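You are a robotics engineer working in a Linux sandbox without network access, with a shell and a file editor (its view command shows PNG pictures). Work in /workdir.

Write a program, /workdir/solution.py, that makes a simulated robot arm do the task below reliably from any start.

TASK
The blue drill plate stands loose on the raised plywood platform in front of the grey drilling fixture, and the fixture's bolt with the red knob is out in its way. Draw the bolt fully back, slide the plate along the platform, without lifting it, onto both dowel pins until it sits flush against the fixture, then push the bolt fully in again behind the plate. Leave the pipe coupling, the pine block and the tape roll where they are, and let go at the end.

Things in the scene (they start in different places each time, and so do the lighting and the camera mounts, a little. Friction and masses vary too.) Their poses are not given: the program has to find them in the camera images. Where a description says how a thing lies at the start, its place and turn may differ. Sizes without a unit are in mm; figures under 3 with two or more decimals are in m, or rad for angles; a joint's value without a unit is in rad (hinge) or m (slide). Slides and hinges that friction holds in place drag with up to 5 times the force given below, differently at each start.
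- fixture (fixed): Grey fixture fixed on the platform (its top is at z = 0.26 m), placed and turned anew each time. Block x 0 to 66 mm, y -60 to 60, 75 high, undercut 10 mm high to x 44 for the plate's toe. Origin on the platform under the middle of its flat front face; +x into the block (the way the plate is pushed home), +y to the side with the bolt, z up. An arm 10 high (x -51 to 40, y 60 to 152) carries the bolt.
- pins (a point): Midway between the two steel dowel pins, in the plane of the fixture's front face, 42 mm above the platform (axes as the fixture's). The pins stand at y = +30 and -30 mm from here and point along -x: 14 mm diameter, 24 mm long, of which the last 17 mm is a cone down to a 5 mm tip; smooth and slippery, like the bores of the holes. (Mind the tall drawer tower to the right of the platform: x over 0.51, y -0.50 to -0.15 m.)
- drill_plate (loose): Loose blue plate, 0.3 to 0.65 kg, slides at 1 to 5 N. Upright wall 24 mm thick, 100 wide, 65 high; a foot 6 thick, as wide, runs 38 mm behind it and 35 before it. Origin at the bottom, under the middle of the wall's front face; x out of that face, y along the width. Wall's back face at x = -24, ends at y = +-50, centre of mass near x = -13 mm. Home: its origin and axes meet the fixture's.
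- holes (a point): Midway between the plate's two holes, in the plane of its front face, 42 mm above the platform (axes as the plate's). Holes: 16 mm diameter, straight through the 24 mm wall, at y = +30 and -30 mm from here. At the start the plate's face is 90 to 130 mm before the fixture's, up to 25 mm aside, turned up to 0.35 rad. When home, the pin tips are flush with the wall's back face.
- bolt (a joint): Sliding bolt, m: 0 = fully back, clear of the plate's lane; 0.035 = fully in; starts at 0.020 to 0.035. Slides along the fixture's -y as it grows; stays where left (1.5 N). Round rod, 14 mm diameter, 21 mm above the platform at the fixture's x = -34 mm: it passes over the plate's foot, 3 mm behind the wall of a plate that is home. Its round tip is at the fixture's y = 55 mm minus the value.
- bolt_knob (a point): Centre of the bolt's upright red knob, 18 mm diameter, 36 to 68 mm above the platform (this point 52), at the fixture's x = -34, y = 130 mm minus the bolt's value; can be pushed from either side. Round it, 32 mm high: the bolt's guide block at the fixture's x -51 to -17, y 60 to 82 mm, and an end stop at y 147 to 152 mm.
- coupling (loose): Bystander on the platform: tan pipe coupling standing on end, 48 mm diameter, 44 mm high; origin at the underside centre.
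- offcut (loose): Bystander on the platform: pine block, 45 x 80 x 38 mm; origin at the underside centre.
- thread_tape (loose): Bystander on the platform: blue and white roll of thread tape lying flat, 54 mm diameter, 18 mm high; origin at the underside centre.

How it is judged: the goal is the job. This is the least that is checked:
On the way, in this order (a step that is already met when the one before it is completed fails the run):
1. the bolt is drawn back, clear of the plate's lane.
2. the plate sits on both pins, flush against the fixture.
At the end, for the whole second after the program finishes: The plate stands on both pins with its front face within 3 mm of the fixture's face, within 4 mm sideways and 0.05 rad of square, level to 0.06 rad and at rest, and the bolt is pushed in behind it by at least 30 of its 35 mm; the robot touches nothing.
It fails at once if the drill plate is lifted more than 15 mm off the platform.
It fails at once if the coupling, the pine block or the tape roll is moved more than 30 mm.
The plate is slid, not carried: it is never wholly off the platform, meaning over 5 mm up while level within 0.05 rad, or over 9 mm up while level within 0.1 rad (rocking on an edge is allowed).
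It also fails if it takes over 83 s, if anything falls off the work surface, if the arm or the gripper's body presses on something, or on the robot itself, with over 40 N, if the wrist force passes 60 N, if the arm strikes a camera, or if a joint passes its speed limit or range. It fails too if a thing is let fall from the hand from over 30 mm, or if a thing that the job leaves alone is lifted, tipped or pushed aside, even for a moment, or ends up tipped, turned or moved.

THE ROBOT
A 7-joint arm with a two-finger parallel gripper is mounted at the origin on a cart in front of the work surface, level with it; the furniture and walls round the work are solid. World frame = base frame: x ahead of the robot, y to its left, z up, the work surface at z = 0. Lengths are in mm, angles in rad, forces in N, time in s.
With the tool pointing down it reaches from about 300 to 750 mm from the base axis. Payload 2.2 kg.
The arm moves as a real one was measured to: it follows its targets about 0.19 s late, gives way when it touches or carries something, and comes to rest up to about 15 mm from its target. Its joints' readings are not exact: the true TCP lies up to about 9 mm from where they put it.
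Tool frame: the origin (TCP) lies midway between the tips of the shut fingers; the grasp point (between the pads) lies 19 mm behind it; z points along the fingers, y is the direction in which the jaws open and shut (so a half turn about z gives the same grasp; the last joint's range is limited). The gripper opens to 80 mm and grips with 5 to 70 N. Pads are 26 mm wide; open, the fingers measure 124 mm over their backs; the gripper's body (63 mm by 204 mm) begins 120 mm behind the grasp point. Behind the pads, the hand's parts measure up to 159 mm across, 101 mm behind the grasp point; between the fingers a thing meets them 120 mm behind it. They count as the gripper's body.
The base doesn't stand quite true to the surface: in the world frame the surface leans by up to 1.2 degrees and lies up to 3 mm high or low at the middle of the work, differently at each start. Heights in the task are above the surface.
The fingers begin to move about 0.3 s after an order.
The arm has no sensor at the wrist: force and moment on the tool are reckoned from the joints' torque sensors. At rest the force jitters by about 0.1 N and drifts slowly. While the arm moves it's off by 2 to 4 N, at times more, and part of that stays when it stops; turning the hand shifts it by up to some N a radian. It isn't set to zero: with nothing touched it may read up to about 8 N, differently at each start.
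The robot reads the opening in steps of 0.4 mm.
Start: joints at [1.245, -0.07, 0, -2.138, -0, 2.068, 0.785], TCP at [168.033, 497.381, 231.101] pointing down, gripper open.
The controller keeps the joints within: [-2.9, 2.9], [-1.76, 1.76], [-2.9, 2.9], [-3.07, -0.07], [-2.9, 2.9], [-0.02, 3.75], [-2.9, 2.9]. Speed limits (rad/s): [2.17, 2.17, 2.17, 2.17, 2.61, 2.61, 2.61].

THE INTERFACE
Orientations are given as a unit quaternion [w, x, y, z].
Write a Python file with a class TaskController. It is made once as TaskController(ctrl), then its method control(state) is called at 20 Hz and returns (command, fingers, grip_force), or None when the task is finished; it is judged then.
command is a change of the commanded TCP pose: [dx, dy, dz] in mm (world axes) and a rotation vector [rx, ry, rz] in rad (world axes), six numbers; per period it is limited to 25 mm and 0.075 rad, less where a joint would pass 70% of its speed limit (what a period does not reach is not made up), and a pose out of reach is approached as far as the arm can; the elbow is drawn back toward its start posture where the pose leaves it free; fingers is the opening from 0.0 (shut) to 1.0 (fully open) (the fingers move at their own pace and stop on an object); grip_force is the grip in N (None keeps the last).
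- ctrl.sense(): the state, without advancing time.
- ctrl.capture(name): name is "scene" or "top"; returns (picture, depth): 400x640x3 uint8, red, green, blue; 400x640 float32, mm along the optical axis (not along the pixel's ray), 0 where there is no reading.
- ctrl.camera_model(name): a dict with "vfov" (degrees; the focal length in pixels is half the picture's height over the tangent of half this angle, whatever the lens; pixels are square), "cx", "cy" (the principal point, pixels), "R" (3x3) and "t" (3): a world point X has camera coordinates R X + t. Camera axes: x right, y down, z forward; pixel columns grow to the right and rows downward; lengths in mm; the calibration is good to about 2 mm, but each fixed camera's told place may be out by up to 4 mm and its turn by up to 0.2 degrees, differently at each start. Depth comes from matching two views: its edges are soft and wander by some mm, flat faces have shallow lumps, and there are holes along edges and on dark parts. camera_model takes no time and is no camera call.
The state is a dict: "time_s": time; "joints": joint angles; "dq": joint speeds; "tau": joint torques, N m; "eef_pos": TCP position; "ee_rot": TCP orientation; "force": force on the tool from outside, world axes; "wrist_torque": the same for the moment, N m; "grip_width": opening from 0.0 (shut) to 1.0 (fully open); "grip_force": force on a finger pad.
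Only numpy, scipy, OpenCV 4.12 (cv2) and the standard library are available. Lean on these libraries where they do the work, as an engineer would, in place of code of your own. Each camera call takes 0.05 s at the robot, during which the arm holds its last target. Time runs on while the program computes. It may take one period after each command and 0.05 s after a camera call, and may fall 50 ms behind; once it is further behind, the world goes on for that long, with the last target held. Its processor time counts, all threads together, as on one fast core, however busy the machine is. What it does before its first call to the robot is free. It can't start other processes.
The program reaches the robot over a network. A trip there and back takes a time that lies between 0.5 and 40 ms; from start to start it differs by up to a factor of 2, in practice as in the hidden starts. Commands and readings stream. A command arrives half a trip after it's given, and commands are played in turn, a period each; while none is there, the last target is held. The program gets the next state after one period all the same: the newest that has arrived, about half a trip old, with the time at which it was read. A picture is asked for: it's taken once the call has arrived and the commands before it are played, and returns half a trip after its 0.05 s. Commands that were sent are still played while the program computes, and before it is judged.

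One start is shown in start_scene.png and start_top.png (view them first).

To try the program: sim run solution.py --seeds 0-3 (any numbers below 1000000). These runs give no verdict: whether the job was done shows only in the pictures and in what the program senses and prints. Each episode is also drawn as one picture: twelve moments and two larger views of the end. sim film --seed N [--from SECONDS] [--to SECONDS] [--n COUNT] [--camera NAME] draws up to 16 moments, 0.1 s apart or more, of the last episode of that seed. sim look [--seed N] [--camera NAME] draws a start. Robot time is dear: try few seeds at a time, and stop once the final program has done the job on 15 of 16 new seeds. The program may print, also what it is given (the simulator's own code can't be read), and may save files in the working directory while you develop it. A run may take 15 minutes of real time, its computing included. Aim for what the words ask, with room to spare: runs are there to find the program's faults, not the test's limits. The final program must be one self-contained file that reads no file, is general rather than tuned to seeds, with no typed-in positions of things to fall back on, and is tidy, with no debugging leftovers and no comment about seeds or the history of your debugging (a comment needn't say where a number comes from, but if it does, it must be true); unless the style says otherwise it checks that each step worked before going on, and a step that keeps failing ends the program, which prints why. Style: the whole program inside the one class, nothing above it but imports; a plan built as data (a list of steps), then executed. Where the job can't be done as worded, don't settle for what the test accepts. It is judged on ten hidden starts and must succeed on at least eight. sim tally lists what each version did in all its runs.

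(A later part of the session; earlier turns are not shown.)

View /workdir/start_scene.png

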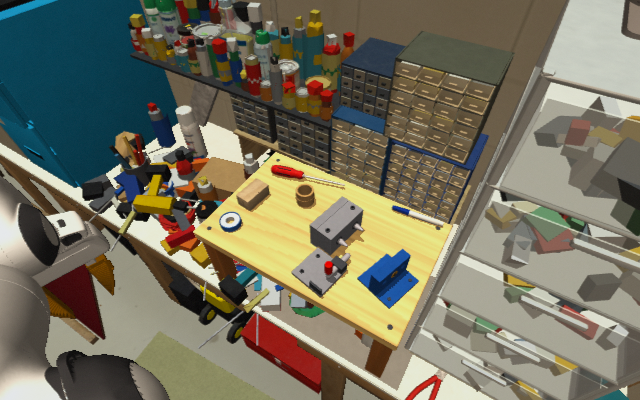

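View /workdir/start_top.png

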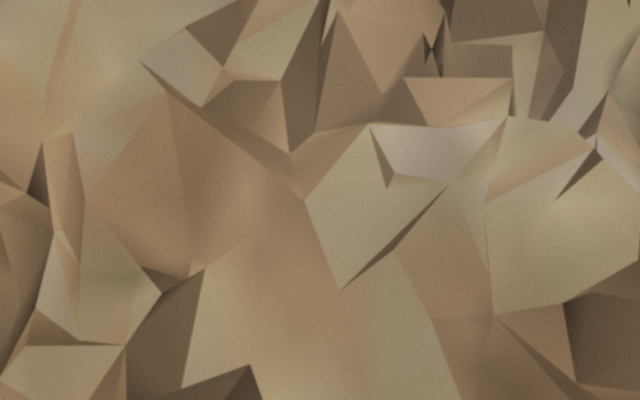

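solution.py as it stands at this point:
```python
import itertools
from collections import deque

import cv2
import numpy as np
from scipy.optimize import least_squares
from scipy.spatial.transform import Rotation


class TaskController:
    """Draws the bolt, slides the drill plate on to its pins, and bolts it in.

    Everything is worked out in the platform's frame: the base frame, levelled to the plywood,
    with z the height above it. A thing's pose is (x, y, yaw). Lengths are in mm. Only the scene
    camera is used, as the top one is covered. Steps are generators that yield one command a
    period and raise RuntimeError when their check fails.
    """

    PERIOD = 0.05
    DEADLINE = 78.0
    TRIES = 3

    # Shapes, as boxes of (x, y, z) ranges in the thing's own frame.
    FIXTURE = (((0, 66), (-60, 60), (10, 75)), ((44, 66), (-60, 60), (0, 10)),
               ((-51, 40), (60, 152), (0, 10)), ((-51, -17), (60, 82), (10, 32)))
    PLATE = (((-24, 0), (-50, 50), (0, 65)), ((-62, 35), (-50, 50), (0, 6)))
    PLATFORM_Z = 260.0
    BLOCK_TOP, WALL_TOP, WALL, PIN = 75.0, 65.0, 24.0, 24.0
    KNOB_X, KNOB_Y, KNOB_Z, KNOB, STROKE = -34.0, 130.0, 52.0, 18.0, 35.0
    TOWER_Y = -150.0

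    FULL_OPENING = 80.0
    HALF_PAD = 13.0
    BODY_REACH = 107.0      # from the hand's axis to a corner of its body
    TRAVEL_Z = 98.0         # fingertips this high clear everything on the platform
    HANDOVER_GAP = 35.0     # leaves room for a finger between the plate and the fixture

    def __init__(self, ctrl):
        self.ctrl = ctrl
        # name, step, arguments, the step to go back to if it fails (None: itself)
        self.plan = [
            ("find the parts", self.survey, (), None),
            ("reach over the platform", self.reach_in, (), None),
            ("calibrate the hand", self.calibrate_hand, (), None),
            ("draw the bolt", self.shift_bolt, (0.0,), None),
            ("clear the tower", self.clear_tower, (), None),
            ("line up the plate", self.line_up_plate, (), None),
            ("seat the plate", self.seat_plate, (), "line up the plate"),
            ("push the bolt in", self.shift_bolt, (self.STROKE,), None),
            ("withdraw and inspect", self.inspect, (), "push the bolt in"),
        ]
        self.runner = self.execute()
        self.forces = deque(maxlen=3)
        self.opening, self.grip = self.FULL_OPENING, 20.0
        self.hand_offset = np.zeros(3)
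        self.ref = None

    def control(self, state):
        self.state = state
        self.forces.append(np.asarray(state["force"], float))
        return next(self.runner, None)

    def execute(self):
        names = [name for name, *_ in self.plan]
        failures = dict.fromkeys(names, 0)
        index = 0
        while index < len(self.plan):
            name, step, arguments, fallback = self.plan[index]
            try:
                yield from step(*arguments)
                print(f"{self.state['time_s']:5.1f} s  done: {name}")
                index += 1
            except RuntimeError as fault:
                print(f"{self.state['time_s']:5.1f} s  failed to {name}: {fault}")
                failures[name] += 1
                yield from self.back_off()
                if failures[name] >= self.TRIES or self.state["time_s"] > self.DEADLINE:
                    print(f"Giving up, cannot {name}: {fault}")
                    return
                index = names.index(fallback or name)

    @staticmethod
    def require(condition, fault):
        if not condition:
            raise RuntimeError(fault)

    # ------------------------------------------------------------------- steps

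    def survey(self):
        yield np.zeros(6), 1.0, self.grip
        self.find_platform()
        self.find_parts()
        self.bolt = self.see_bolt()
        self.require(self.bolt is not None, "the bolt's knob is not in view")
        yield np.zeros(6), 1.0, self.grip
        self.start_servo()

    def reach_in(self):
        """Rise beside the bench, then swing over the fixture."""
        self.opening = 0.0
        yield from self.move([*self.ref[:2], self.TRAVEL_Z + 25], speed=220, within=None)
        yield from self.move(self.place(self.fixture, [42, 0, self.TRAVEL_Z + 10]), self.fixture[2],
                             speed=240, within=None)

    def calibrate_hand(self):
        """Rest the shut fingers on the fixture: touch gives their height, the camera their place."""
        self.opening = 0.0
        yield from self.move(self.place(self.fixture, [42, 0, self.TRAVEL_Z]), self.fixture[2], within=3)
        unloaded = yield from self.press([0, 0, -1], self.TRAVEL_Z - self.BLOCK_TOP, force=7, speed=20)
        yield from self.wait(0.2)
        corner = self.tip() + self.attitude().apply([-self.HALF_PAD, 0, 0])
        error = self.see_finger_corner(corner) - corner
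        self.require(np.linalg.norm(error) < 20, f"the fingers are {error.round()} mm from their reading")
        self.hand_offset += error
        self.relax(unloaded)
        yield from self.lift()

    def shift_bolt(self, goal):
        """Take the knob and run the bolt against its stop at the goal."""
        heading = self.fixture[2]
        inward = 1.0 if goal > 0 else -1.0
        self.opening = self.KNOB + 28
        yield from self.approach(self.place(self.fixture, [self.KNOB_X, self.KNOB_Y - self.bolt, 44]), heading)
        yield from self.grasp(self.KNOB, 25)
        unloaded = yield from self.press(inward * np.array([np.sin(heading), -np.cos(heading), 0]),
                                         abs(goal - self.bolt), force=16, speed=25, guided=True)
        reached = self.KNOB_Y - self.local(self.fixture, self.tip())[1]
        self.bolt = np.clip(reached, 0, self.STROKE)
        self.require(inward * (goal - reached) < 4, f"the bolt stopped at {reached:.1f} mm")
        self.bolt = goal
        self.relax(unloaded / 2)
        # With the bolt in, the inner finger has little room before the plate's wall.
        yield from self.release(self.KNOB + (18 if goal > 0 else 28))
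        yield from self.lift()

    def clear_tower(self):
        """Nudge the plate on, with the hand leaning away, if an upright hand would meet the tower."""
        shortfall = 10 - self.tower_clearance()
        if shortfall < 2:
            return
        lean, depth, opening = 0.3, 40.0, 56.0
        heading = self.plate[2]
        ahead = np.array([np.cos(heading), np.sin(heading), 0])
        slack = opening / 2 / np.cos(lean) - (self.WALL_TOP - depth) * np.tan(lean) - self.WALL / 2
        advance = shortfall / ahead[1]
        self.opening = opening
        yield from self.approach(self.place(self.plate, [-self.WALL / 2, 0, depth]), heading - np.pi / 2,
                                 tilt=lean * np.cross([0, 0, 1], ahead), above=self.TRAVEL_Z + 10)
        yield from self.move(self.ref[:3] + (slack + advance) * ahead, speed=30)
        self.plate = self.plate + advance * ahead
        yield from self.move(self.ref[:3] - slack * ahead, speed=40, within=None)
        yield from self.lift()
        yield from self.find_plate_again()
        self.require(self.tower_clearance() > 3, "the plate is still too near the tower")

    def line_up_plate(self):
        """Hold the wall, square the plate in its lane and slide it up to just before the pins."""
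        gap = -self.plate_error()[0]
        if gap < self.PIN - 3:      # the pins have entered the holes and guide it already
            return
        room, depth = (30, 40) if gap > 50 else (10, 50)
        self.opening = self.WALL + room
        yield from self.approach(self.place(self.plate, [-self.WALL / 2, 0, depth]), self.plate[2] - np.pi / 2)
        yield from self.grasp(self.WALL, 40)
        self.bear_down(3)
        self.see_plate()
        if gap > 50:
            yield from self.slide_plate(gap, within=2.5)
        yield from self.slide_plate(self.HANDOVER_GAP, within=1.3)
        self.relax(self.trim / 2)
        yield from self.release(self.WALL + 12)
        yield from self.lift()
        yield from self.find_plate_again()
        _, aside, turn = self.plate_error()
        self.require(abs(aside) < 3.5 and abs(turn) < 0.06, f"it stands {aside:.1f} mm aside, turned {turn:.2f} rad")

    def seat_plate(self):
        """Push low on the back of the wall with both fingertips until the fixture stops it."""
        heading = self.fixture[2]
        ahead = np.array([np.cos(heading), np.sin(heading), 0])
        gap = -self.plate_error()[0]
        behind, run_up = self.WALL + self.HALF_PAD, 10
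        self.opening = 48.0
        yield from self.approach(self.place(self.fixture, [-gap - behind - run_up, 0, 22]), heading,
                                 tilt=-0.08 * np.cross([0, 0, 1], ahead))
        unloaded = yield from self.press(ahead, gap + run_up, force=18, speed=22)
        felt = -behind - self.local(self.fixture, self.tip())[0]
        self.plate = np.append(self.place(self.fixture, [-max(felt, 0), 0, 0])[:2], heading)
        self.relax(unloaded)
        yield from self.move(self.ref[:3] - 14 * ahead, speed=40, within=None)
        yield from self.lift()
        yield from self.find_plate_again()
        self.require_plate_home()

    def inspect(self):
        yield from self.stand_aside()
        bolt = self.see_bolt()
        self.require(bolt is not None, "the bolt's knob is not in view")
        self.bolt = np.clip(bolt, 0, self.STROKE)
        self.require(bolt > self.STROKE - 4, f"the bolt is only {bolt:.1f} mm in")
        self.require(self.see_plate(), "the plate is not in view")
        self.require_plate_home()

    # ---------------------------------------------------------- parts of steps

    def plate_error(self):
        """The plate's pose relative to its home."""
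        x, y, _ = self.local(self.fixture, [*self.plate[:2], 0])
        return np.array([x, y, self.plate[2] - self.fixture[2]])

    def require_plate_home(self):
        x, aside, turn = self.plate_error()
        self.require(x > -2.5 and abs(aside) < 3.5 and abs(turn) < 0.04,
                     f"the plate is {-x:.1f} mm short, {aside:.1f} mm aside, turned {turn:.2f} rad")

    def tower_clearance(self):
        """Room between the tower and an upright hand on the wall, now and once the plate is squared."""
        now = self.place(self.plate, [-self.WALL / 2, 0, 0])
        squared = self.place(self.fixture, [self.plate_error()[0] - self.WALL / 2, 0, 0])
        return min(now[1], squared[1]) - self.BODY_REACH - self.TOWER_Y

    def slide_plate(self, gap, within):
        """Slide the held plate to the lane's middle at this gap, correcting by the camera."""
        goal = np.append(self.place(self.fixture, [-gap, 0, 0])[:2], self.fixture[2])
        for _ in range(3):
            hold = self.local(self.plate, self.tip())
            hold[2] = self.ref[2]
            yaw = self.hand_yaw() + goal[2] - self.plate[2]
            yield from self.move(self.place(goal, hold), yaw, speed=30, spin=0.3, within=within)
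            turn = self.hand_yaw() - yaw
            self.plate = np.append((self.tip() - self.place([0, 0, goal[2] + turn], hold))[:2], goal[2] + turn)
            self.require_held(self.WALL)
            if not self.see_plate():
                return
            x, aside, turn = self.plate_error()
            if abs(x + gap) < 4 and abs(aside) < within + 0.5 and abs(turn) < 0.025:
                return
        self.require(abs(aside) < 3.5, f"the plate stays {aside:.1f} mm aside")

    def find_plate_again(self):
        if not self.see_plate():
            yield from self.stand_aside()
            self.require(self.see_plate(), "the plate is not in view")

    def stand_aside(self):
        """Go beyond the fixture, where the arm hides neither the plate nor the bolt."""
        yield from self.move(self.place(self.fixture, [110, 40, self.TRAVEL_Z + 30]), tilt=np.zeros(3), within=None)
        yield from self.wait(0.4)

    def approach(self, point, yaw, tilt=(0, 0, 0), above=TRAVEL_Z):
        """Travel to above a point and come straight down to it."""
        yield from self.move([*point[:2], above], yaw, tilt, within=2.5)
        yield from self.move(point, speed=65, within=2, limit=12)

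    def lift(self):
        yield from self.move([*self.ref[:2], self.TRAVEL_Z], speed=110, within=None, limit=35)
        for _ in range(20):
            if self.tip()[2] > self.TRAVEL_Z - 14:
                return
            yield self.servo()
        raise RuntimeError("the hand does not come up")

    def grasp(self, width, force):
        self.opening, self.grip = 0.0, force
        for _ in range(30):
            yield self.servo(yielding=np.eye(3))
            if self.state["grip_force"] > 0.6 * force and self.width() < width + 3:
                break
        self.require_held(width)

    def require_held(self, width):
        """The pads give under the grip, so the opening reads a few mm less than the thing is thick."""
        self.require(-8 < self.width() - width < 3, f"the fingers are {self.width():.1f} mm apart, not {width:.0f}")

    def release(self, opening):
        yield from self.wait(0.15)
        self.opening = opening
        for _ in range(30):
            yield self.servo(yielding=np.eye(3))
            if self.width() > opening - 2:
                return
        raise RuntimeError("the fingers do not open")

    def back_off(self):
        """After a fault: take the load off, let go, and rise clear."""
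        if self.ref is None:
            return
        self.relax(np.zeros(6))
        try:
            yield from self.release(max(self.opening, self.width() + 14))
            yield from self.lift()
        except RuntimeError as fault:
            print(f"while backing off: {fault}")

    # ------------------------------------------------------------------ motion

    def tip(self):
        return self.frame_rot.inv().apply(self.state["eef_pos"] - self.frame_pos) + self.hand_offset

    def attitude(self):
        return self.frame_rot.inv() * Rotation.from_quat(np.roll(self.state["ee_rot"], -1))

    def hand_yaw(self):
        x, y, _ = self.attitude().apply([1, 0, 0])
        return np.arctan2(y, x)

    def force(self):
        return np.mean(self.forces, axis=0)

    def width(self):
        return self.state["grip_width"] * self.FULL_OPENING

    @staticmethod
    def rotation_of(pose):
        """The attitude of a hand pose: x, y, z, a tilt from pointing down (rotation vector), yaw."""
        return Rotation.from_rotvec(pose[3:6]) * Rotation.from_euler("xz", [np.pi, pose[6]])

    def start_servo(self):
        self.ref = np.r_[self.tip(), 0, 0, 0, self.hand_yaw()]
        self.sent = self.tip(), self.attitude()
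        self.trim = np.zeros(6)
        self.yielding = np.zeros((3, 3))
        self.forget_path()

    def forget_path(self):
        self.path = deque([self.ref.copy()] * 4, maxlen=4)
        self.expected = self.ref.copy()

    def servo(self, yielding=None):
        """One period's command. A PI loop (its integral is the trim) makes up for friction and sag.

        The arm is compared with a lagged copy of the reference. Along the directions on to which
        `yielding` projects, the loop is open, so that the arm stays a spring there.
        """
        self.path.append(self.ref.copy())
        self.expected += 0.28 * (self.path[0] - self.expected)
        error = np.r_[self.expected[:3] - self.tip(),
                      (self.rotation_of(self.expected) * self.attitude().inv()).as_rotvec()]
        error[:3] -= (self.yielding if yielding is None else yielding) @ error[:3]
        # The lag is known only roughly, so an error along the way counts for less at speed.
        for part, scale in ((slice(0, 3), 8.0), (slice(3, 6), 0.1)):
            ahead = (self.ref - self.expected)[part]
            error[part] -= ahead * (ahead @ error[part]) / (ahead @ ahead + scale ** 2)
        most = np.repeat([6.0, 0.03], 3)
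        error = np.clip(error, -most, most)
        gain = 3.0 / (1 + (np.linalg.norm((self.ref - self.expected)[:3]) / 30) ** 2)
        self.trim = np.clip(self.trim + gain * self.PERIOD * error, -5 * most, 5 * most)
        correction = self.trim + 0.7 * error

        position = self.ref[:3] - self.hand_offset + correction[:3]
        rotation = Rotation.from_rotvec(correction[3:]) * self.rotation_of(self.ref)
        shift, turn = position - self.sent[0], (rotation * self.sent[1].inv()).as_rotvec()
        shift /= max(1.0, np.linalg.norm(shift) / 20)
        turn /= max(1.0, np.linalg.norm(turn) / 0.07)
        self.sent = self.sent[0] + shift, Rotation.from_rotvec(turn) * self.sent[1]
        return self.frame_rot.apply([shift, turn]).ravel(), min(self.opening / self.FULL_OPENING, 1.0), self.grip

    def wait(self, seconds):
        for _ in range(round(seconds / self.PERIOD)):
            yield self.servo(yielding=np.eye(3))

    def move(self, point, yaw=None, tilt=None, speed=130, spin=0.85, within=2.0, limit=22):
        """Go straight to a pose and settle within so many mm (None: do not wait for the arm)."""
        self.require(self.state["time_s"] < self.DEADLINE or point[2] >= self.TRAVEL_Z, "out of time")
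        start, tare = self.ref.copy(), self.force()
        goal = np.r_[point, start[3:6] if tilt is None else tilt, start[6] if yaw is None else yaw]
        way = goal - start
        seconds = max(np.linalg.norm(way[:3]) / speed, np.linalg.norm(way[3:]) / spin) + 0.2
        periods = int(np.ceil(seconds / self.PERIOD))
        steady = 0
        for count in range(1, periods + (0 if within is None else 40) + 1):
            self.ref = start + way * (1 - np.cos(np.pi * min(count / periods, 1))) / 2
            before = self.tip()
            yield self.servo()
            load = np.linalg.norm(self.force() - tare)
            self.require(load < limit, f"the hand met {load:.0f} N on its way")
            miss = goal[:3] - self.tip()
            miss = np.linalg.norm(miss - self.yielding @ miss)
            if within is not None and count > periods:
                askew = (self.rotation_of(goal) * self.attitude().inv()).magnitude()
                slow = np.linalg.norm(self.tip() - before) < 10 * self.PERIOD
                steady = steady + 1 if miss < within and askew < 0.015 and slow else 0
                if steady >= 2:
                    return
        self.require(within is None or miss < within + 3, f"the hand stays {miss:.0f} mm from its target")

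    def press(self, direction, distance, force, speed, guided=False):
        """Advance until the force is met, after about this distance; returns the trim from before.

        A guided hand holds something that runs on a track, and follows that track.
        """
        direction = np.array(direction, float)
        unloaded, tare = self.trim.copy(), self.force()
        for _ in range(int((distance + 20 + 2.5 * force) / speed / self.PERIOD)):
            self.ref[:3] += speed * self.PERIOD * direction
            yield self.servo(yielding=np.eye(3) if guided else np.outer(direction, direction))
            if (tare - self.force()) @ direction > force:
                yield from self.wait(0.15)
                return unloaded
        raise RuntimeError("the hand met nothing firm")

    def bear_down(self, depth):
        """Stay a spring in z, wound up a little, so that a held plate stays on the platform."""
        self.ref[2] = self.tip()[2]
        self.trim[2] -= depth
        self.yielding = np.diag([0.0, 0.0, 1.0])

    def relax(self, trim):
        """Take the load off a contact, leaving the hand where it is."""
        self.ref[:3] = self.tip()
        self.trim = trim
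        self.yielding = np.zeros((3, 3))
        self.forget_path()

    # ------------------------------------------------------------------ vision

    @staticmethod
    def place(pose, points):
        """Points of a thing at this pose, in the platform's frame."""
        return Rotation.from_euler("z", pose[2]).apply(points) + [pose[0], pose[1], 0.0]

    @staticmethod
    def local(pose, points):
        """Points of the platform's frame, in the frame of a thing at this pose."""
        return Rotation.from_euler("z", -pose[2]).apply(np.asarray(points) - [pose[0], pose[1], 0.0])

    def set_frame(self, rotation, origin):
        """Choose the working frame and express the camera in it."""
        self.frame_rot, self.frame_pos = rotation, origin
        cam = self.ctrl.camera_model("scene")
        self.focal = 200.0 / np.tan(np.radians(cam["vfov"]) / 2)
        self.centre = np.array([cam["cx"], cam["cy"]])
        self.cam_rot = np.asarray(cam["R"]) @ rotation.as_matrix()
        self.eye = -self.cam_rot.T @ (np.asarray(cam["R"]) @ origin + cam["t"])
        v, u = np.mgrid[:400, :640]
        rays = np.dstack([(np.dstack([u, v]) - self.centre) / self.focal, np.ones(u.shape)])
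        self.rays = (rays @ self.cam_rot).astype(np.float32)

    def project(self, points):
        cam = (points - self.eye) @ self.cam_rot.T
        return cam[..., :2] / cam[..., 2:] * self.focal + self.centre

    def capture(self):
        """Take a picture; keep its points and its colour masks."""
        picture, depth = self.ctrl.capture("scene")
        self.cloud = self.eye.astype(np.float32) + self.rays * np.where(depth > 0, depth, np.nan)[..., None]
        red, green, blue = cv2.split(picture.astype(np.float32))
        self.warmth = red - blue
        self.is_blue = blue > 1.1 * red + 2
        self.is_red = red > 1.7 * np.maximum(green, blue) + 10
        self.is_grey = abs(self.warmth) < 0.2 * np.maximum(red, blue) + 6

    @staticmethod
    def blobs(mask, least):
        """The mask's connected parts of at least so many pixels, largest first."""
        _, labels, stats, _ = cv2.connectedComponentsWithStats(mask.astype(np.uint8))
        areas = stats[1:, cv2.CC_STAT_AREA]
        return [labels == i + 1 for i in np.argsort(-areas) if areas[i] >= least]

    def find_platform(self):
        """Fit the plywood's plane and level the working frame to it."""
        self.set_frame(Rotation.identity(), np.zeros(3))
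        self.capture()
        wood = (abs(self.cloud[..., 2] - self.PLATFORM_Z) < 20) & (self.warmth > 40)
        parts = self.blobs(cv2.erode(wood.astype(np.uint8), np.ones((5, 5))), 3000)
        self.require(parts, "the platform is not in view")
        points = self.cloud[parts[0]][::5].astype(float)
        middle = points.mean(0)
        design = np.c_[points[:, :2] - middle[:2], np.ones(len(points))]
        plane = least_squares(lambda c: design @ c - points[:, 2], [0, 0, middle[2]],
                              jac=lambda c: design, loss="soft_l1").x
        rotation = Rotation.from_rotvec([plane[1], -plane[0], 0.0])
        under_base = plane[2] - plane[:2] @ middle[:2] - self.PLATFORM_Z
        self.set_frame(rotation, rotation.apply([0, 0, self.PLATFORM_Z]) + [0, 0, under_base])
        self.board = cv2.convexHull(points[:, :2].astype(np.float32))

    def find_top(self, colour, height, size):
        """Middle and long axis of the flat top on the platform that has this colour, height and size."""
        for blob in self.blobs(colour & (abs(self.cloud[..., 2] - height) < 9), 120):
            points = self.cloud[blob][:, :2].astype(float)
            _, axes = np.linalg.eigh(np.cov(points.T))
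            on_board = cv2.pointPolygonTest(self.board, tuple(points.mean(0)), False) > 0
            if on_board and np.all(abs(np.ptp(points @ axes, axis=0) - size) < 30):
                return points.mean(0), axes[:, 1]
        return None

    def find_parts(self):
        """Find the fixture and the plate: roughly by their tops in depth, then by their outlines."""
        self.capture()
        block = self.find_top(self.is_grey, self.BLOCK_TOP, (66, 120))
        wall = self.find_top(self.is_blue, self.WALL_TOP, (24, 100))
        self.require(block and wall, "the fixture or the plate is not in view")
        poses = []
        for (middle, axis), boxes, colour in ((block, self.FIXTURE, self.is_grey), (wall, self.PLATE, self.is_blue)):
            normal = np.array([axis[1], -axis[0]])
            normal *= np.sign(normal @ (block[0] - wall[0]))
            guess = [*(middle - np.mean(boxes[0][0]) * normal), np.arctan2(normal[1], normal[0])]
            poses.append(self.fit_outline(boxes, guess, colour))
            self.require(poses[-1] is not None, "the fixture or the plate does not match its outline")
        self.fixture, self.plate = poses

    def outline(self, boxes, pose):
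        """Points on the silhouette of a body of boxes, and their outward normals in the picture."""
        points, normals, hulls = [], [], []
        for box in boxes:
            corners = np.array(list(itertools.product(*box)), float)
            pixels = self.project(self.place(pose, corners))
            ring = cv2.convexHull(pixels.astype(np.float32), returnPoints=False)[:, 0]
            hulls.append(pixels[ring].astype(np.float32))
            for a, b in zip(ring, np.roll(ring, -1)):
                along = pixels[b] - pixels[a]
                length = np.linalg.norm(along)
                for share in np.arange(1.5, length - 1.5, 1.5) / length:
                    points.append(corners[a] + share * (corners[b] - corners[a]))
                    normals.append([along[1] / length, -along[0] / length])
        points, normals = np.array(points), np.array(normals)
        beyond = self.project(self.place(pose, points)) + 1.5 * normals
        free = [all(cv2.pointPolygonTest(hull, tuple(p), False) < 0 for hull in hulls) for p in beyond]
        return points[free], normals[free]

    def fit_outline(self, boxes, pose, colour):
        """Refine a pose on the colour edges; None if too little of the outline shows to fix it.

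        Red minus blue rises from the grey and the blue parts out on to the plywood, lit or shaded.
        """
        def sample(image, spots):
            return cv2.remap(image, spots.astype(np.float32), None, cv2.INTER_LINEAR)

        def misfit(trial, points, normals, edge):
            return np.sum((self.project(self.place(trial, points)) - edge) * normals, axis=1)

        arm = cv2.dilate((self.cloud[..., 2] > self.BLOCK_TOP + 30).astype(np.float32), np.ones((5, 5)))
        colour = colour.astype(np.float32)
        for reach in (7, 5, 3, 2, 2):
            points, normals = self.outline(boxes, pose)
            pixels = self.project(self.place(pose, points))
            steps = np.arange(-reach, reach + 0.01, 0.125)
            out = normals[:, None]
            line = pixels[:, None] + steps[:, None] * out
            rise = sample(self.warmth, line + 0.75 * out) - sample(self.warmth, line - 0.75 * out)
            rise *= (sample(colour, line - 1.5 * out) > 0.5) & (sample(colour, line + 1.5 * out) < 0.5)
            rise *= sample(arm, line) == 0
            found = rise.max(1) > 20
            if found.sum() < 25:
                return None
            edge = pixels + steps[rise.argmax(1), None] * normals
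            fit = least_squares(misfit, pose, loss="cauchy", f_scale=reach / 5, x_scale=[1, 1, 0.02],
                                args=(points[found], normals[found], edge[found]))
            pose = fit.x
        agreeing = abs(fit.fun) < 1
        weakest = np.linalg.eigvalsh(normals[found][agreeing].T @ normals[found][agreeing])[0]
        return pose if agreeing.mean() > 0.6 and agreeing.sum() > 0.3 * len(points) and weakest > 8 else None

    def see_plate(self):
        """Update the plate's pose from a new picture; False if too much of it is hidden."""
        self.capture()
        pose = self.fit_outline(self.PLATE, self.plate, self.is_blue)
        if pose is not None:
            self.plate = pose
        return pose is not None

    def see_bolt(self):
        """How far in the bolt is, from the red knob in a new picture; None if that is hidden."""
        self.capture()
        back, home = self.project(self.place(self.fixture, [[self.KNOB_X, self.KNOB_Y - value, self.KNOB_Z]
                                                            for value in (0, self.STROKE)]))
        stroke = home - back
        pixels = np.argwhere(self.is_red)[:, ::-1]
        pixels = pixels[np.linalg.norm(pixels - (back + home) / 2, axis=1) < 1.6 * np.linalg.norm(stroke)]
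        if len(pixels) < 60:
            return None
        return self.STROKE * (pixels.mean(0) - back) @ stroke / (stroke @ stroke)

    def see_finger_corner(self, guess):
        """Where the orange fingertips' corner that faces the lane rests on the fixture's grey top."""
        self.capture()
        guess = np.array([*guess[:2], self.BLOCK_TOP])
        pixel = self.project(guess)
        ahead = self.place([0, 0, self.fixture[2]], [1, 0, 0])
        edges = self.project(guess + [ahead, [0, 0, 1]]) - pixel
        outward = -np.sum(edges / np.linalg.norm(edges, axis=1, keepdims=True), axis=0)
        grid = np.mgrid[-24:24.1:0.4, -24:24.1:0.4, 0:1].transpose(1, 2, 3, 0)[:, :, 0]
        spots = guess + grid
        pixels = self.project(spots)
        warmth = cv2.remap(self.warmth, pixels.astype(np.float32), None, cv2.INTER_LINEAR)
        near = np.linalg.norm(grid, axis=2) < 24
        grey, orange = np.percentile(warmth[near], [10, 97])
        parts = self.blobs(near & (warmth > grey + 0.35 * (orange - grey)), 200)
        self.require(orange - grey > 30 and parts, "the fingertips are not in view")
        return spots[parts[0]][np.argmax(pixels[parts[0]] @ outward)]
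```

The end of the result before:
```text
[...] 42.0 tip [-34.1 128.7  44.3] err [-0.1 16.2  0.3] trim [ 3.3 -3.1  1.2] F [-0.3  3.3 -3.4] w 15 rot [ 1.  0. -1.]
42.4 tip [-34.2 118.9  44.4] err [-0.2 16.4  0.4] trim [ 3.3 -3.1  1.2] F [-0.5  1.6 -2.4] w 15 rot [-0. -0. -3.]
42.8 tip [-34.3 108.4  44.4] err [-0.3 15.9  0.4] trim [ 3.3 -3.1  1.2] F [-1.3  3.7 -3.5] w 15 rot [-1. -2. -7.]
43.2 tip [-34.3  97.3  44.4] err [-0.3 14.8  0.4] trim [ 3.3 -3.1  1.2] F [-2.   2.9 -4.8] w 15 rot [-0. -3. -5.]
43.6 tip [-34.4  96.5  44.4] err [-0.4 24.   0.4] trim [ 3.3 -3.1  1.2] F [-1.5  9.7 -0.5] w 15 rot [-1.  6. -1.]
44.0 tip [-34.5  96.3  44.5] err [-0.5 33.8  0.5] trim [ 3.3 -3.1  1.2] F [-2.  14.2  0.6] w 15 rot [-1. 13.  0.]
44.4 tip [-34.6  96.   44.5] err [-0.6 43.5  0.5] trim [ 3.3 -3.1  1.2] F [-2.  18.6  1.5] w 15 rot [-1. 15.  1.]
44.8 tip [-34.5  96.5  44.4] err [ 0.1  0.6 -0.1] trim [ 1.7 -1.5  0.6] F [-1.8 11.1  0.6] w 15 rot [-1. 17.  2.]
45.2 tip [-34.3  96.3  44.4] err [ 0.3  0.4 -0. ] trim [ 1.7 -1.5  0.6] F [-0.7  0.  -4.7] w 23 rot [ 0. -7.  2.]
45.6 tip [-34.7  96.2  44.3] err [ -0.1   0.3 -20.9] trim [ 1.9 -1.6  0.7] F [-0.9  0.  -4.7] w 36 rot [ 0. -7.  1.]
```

```bash
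cd /workdir; cp solution.py dev/alt.py; python3 - <<'E'
s=open('dev/alt.py').read()
def R(a,b):
    global s
    assert s.count(a)==1,(a,s.count(a)); s=s.replace(a,b)
R('''            return np.sum((self.project(self.place(trial, points)) - edge) * normals, axis=1)''','''            return np.sum((self.project(self.place(trial, points)) - edge) * normals, axis=1) - trial[3]''')
R("fit = least_squares(misfit, pose, loss=\"cauchy\", f_scale=reach / 5, x_scale=[1, 1, 0.02],","fit = least_squares(misfit, [*pose, 0.0], loss=\"cauchy\", f_scale=reach / 5, x_scale=[1, 1, 0.02, 0.5],\n                                bounds=([-np.inf] * 3 + [-0.5], [np.inf] * 3 + [1.0]),")
R("pose = fit.x\n","pose = fit.x[:3];self.g=fit.x[3]\n")
s=s.replace("        return pose if agreeing","        self.q=np.array([agreeing.mean(),agreeing.sum()/len(points),weakest])\n        return pose if agreeing")
open('dev/alt.py','w').write(s)
E
cat > dev/t2.py <<'E'
import pickle,glob,numpy as np,sys,cv2
sys.path[:0]=['.','dev'];import solution,alt
np.set_printoptions(precision=2,suppress=True,linewidth=200)
class C:
    def __init__(s,d): s.d=d;s.o=None
    def capture(s,n): return s.o or s.d[n][0]
    def camera_model(s,n): return s.d[n+'_m']
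o=[]
for fn in sorted(glob.glob('dev/run_*.pkl')):
    _,pics=pickle.load(open(fn,'rb'))
    for M in (solution,alt):
        c=C(pickle.load(open(fn.replace('run','cap'),'rb')));v=M.TaskController(c);v.find_platform();v.find_parts();g=getattr(v,'g',0)
        if M is alt: v.fit_outline(v.FIXTURE,v.fixture,v.is_grey);gf=v.g,v.q
        r=[]
        for p in pics[-2:]:
            c.o=(p[1],np.zeros((400,640),'f4'));v.plate=v.fixture.copy();r+=[v.see_plate(),v.plate_error()*[1,1,100]]
            if M is alt:r+=[round(v.g,2),v.q]
        print(fn[8:-4],*r,*((round(g,2),gf) if M is alt else ()))
    I=cv2.resize(c.d['scene'][0][0][...,::-1],None,fx=5,fy=5,interpolation=0)
    for q in v.project(v.place(v.fixture,v.outline(v.FIXTURE,v.fixture)[0])): cv2.circle(I,tuple(np.round(q*5+2).astype(int).tolist()),1,(0,0,255),-1)
    k=(v.project(v.place(v.fixture,[0,40,30]))*5).astype(int);o.append(I[k[1]-320:k[1]+300,k[0]-300:k[0]+300])
cv2.imwrite('dev/a.png',np.vstack([np.hstack(o[:3]),np.hstack(o[3:6])]))
E
python3 dev/t2.py
```

View /workdir/dev/a.png

```text
187058 True [ 1.78 -0.33  0.82] True [2.13 0.3  0.84]
187058 True [ 0.61 -1.33 -0.11] 0.14 [ 0.9   0.65 27.15] True [ 1.05 -0.9   0.43] 0.18 [ 0.95  0.65 17.49] 0.36 (np.float64(0.3661516768377176), array([ 0.82,  0.56, 20.81]))
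193471 True [ 0.83  0.28 -0.53] True [ 0.8   0.23 -0.61]
193471 True [ 0.59 -0.02 -0.07] 0.14 [ 0.98  0.41 17.12] True [ 0.6  -0.48 -0.45] 0.14 [ 0.93  0.58 23.17] 0.23 (np.float64(0.3615822835065039), array([ 0.98,  0.93, 55.66]))
193676 True [ 0.44  0.31 -0.84] True [ 0.59  0.92 -1.27]
193676 True [-1.99 -4.35 -2.92] 1.0 [ 0.82  0.52 22.35] True [ 0.67 -0.12 -0.76] 0.22 [ 0.95  0.63 30.06] 0.28 (np.float64(0.41239733271969886), array([ 0.97,  0.92, 58.45]))
194570 True [ 0.05 -0.45 -0.2 ] True [ 0.33 -0.22 -1.89]
194570 True [-0.2  -2.68 -0.82] 0.66 [ 0.92  0.71 31.11] True [ 0.86 -2.29 -0.61] 0.51 [ 0.99  0.82 30.14] 0.45 (np.float64(0.4649278794235537), array([ 0.92,  0.9 , 51.41]))
196980 True [ 0.85 -1.66  0.7 ] True [ 0.93 -2.37 -0.31]
196980 True [-2.   -6.67  0.04] 1.0 [ 0.83  0.41 17.08] True [ 0.12 -2.1  -0.11] 0.28 [ 0.76  0.59 23.91] 0.15 (np.float64(0.3875623793327662), array([ 0.97,  0.7 , 35.77]))
203823 True [ 0.72 -0.62  0.02] True [ 0.6   0.12 -0.16]
203823 True [-1.78 -3.8  -0.75] 1.0 [ 0.79  0.54 23.67] True [ 0.12 -0.91  0.22] 0.19 [ 0.74  0.6  25.77] 0.35 (np.float64(0.433538343365472), array([ 0.97,  0.94, 56.31]))
```

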